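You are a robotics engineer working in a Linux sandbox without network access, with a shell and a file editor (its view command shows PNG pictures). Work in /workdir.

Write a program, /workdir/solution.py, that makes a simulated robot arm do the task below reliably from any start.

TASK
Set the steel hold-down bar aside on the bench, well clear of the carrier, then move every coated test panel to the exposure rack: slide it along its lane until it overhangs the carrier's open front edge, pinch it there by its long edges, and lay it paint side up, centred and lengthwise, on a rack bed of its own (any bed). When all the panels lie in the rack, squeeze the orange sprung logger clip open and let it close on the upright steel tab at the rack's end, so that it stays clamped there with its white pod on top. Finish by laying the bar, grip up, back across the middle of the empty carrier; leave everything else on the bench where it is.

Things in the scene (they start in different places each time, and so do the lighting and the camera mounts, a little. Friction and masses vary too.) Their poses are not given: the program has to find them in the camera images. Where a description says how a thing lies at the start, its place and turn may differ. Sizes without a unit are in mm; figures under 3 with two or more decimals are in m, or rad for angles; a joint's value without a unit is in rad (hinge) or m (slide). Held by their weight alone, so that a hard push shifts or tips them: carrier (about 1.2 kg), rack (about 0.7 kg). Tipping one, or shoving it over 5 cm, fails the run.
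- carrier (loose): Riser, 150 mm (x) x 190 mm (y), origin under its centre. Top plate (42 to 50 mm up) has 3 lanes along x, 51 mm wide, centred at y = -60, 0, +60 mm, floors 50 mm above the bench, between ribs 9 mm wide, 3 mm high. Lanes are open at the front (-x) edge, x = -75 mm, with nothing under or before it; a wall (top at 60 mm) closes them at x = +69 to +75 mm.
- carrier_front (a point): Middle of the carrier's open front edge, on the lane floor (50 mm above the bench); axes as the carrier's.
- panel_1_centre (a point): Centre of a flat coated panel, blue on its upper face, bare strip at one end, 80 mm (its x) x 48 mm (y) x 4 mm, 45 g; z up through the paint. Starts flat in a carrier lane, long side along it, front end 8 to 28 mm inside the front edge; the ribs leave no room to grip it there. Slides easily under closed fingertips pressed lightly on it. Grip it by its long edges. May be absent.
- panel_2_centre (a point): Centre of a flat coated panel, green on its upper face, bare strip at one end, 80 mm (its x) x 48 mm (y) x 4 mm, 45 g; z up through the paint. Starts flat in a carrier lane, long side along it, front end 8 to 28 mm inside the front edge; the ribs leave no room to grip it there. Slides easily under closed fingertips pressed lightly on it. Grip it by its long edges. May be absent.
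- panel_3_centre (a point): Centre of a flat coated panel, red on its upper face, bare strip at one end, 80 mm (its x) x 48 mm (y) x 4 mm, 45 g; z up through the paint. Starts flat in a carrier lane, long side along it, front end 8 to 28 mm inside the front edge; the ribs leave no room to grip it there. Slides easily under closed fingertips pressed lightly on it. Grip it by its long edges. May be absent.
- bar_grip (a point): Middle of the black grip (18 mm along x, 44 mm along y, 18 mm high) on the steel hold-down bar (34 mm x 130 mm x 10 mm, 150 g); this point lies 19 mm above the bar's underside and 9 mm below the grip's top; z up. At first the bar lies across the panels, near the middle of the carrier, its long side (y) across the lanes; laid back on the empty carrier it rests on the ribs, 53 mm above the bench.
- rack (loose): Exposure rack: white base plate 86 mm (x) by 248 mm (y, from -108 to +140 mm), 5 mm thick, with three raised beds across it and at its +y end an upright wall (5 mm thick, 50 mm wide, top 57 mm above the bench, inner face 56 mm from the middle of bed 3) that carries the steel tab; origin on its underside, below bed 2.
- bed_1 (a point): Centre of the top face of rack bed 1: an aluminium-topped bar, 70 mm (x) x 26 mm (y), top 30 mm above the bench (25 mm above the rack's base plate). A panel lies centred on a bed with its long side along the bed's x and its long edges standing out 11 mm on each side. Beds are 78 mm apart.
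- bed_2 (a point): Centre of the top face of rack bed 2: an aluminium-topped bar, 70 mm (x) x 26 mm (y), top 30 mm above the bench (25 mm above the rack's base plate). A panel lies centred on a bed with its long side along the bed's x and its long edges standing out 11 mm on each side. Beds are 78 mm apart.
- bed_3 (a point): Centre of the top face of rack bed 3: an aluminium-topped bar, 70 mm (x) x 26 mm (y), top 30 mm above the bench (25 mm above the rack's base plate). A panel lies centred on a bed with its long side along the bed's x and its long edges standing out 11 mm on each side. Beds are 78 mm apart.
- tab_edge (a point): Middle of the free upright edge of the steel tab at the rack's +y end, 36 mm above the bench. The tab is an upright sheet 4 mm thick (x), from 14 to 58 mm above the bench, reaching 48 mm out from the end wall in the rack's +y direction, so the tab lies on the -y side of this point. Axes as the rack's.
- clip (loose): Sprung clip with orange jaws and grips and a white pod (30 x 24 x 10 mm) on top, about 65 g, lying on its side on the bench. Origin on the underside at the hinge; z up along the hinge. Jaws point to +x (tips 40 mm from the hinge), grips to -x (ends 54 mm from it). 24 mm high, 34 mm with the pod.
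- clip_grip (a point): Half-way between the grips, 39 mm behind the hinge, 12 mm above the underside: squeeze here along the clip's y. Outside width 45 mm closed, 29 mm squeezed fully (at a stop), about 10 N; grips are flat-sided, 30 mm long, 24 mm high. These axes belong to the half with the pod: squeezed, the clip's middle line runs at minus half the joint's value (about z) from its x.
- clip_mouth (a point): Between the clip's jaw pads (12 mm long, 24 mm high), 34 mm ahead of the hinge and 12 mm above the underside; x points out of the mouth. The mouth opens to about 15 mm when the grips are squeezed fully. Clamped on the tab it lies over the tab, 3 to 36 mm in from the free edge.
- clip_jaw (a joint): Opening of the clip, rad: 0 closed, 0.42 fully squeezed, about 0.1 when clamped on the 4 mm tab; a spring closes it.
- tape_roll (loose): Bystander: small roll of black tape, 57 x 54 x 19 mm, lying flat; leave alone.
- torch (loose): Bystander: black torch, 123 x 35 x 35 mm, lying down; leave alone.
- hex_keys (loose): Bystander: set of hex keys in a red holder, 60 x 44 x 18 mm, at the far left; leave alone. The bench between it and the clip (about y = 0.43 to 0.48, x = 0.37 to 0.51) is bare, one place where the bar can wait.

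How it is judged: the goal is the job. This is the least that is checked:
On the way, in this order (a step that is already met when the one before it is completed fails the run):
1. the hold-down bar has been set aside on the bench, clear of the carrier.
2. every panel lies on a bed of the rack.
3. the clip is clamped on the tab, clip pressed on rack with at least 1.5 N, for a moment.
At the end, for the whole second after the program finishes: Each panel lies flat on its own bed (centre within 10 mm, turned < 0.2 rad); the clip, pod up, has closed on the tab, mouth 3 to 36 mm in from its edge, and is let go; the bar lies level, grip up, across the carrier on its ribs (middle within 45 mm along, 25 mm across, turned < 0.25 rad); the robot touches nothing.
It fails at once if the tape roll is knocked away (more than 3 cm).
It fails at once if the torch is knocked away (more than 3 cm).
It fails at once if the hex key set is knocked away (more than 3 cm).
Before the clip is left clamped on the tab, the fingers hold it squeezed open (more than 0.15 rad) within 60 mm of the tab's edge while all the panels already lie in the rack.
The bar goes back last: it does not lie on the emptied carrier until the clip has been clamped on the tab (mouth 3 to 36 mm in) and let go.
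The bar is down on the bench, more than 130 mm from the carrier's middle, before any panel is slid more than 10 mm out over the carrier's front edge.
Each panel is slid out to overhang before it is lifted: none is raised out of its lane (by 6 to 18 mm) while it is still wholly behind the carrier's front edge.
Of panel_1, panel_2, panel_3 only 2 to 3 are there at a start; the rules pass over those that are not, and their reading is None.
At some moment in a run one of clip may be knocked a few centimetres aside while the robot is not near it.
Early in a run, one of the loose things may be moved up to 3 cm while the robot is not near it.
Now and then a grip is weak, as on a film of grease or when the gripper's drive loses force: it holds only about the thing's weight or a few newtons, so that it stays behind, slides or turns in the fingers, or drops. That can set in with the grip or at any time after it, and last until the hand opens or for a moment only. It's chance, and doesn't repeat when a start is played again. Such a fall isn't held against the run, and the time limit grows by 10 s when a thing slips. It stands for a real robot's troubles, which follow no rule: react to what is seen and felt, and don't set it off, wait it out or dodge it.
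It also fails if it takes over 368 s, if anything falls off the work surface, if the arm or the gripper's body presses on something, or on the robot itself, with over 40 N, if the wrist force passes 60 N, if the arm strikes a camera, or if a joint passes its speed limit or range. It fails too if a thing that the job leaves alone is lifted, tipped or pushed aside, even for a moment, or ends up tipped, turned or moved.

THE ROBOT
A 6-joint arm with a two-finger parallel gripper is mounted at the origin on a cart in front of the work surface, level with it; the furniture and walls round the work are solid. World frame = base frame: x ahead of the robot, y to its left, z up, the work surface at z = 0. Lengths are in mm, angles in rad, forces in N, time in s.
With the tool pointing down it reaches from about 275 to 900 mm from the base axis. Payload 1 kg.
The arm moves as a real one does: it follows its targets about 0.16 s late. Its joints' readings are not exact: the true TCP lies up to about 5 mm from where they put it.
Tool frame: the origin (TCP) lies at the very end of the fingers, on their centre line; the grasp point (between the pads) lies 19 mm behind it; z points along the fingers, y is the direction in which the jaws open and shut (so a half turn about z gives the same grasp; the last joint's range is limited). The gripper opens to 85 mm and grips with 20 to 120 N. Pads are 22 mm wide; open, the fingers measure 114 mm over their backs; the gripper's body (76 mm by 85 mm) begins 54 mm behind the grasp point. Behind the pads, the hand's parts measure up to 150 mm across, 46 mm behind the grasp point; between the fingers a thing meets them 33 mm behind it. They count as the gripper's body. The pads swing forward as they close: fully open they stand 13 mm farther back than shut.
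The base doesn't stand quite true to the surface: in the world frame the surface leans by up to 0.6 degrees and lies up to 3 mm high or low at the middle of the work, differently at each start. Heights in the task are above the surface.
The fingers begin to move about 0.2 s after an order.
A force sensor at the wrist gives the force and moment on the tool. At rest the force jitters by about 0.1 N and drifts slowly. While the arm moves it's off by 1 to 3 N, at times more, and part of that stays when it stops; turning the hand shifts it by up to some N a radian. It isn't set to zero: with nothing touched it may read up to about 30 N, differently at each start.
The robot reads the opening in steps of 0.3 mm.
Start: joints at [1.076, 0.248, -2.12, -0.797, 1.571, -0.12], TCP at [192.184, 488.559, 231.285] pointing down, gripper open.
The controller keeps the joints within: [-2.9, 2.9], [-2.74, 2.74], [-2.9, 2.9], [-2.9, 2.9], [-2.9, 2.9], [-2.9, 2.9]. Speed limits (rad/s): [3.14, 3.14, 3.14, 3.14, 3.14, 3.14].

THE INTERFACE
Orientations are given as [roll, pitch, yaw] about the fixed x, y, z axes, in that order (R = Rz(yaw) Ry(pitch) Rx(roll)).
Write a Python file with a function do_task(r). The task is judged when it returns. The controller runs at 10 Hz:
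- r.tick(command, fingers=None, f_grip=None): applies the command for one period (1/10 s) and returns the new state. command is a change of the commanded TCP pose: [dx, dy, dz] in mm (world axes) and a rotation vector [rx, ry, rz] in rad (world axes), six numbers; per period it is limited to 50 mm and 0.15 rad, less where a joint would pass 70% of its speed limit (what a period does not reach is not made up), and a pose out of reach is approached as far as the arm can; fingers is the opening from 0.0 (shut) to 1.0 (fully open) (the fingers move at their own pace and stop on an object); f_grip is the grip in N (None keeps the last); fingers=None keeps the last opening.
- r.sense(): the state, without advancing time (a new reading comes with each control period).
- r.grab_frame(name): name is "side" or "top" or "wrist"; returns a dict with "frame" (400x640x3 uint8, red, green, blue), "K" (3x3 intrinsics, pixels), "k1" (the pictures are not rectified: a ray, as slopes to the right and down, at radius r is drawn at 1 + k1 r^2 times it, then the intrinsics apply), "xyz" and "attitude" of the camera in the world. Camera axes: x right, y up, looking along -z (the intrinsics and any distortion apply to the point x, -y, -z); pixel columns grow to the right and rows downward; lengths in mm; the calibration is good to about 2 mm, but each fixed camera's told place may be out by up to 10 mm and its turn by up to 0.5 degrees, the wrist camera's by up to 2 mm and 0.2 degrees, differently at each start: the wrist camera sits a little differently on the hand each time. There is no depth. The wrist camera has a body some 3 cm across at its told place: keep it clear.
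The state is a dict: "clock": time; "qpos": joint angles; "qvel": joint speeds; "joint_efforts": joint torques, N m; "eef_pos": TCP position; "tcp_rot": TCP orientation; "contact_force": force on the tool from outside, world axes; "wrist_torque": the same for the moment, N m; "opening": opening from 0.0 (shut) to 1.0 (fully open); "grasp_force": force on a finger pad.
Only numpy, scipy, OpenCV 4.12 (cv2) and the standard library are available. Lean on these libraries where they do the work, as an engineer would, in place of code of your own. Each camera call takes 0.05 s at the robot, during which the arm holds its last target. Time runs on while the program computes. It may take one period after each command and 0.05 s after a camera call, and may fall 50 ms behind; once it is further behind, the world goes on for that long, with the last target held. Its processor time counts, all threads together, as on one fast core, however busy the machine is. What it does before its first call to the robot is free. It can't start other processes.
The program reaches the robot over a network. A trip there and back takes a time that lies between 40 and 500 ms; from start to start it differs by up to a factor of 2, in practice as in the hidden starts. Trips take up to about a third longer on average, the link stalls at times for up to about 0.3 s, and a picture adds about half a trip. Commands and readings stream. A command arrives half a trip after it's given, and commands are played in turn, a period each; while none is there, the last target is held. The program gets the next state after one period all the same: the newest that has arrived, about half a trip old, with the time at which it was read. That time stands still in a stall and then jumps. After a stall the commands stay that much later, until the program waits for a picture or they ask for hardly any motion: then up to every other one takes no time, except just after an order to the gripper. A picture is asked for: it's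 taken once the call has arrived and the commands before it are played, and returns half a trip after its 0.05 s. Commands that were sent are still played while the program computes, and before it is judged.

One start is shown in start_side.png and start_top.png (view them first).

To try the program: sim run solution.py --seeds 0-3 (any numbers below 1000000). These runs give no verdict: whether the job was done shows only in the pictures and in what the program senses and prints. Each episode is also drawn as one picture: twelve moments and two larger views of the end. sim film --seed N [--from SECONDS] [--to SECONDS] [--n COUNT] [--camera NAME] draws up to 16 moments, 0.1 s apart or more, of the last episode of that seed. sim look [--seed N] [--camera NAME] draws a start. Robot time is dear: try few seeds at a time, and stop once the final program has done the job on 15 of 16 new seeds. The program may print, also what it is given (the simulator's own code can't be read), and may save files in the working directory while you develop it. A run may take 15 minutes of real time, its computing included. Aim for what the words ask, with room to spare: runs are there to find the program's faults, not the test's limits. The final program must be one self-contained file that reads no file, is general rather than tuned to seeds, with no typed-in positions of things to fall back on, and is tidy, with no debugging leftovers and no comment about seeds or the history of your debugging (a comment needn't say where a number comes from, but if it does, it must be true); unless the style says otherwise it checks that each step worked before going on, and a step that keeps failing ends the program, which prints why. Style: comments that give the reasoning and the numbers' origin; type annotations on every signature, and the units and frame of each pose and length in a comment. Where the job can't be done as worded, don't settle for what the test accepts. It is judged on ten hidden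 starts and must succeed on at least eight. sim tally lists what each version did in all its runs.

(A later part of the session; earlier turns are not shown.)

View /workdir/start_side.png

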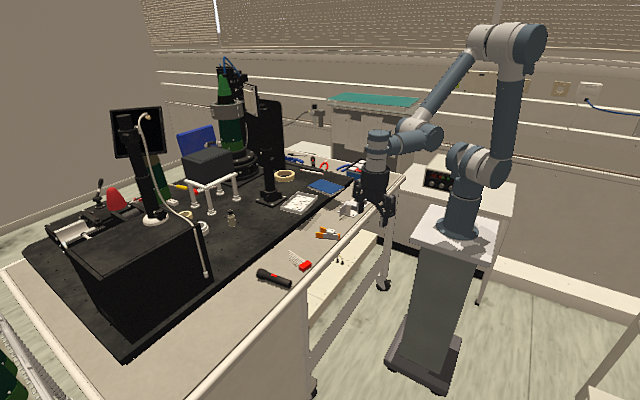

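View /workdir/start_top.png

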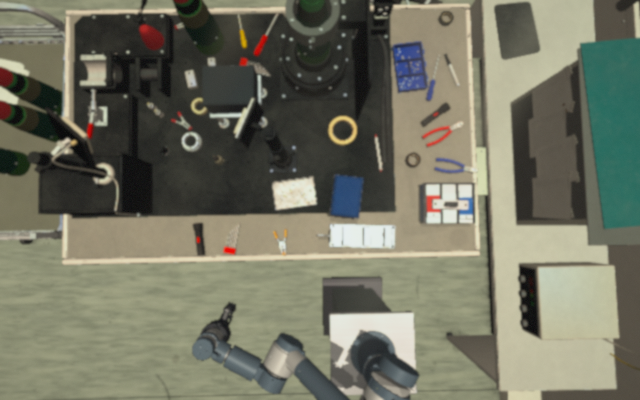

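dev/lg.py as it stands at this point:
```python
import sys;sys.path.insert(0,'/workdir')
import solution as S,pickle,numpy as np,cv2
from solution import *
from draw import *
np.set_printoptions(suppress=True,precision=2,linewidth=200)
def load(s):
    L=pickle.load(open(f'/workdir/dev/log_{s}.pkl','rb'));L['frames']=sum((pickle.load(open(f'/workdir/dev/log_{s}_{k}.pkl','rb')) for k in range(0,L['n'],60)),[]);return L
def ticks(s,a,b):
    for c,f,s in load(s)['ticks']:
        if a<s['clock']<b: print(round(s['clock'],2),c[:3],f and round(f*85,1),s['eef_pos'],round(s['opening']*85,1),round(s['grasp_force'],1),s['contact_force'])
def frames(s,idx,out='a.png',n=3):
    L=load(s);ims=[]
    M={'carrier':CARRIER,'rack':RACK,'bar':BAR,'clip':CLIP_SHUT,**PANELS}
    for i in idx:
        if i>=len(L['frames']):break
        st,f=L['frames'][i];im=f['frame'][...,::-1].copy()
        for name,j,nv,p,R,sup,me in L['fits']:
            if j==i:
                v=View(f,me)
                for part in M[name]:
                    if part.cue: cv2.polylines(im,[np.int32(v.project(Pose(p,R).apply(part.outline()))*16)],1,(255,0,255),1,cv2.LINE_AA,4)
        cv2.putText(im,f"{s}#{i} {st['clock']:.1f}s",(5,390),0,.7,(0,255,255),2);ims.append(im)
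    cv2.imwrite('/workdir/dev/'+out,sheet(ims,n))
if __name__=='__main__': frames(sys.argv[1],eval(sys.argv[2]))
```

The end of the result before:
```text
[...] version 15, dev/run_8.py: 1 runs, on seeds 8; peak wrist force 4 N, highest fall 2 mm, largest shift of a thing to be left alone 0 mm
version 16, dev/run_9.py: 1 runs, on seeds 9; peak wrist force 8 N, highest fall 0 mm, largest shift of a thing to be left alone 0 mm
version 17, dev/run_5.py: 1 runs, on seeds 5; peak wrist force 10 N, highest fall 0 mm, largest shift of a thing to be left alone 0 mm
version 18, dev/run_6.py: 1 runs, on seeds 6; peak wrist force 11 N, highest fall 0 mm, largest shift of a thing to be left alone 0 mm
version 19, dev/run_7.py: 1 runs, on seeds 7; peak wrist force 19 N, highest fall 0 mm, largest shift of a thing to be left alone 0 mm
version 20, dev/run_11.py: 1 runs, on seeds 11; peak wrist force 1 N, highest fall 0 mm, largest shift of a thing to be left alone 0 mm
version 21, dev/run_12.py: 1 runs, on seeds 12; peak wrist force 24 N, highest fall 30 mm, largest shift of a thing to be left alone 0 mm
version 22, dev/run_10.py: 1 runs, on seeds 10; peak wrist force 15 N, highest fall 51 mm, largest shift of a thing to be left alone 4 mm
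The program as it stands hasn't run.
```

View /workdir/start_top.png

```bash
cd /workdir/dev; for s in 1 2 4 5 6 7 8 9 10 11 12; do echo == $s; grep "DBG \(rack\|carrier\|clip\) \[.*joint\|DBG park" out_$s.txt; done; python3 - <<'E'
from lg import *
ims=[]
for s in (5,6,7,9,10,12):
    L=load(s)
    for k in (1,2): ims.append(L['frames'][k][1]['frame'][:250,:,::-1].copy())
cv2.imwrite('a.png',np.vstack([np.hstack(ims[i:i+2]) for i in range(0,12,2)]))
E
```

View /workdir/dev/a.png

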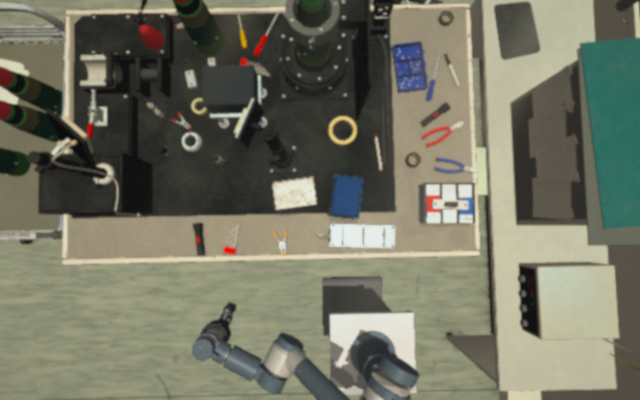

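```text
== 1
       9.7 s  DBG rack [465.94 -42.15  -0.95] 0.70 joint [465.58 -42.09  -1.13] 0.49
       9.7 s  DBG carrier [ 509.99 -287.84   -2.4 ] 0.82 joint [ 509.68 -287.58   -1.81] 0.64
       9.7 s  DBG clip [408.32 214.56  -5.83] 0.93 joint [408.48 216.23  -1.22] 0.69
      26.7 s  DBG park 365.0 564.0 464.5 2.1
== 2
      10.2 s  DBG rack [471.04  41.55  -4.74] 0.88 joint [471.06  41.74  -3.98] 0.70
      10.2 s  DBG carrier [ 472.71 -239.83   -6.19] 0.86 joint [ 472.83 -239.68   -5.53] 0.81
      10.2 s  DBG clip [411.75 273.69  -6.04] 0.94 joint [412.18 274.42  -1.85] 0.86
== 4
      26.3 s  DBG park 379.0 520.0 [445.  449.5   0. ]
== 5
      10.3 s  DBG rack [461.6   87.83  -4.58] 0.96 joint [461.86  87.67  -3.27] 0.80
      10.3 s  DBG carrier [ 518.05 -213.99   -7.16] 0.88 joint [ 518.03 -213.89   -6.84] 0.79
      10.3 s  DBG clip [473.19 353.82  -1.78] 0.93 joint [472.89 353.75  -2.  ] 0.71
      26.9 s  DBG park 425.0 492.0 458.5 0.8
== 6
      10.4 s  DBG rack [424.56  12.1   -0.84] 0.97 joint [424.75  12.72   1.62] 0.58
      10.4 s  DBG carrier [ 539.57 -214.86   -0.9 ] 0.87 joint [ 539.39 -214.75   -0.82] 0.71
      10.4 s  DBG clip [440.53 259.76   0.25] 0.93 joint [439.83 259.71   1.53] 0.69
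      28.0 s  DBG park 365.0 564.0 464.5 -0.8
== 7
       9.8 s  DBG rack [444.18 -82.77  -5.36] 0.92 joint [444.06 -82.14  -3.5 ] 0.52
       9.8 s  DBG carrier [ 569.27 -238.86   -5.57] 0.85 joint [ 569.24 -238.64   -5.21] 0.69
       9.8 s  DBG clip [442.6  254.64  -3.91] 0.97 joint [442.25 254.77  -1.42] 0.65
      29.4 s  DBG park 365.0 564.0 464.5 -5.6
== 8
       9.8 s  DBG rack [448.95 -23.92  -2.58] 0.94 joint [448.97 -23.42  -1.2 ] 0.76
       9.8 s  DBG carrier [ 521.68 -262.87   -2.43] 0.86 joint [ 521.39 -262.77   -1.47] 0.73
       9.8 s  DBG clip [450.3  239.26  -5.2 ] 0.86 joint [449.67 239.93  -3.1 ] 0.75
== 9
      10.1 s  DBG rack [473.24  30.82  -2.54] 0.96 joint [473.17  31.26  -1.24] 0.57
      10.1 s  DBG carrier [ 484.7  -252.84   -1.16] 0.88 joint [ 484.5  -252.74   -0.3 ] 0.70
      10.1 s  DBG clip [435.74 358.88  -3.59] 0.97 joint [435.3  358.84  -2.52] 0.77
      27.1 s  DBG park 423.0 539.0 480.0 -4.7
== 10
       9.7 s  DBG rack [464.25  10.65  -1.23] 0.87 joint [464.18  10.89  -0.6 ] 0.52
       9.7 s  DBG carrier [ 547.19 -266.44   -3.57] 0.89 joint [ 547.22 -266.34   -3.53] 0.74
       9.7 s  DBG clip [415.05 291.97  -2.61] 0.97 joint [414.28 292.31   0.59] 0.79
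      43.1 s  DBG park 365.0 564.0 464.5 2.5
== 11
== 12
      10.1 s  DBG rack [457.19  94.5   -1.78] 0.92 joint [457.27  94.88  -0.85] 0.68
      10.1 s  DBG carrier [ 565.05 -270.18    0.41] 0.87 joint [ 565.15 -270.11    0.72] 0.78
      10.1 s  DBG clip [466.24 422.87  -4.35] 0.85 joint [466.38 422.24  -0.98] 0.68
      39.5 s  DBG park 504.0 518.0 480.0 -4.3
      66.1 s  DBG park 488.0 515.0 480.0 -4.3
      88.1 s  DBG park 488.0 515.0 480.0 -4.3
     110.0 s  DBG park 488.0 515.0 480.0 -4.3
     134.3 s  DBG park 488.0 515.0 480.0 -4.3
     157.1 s  DBG park 488.0 515.0 480.0 -4.3
```

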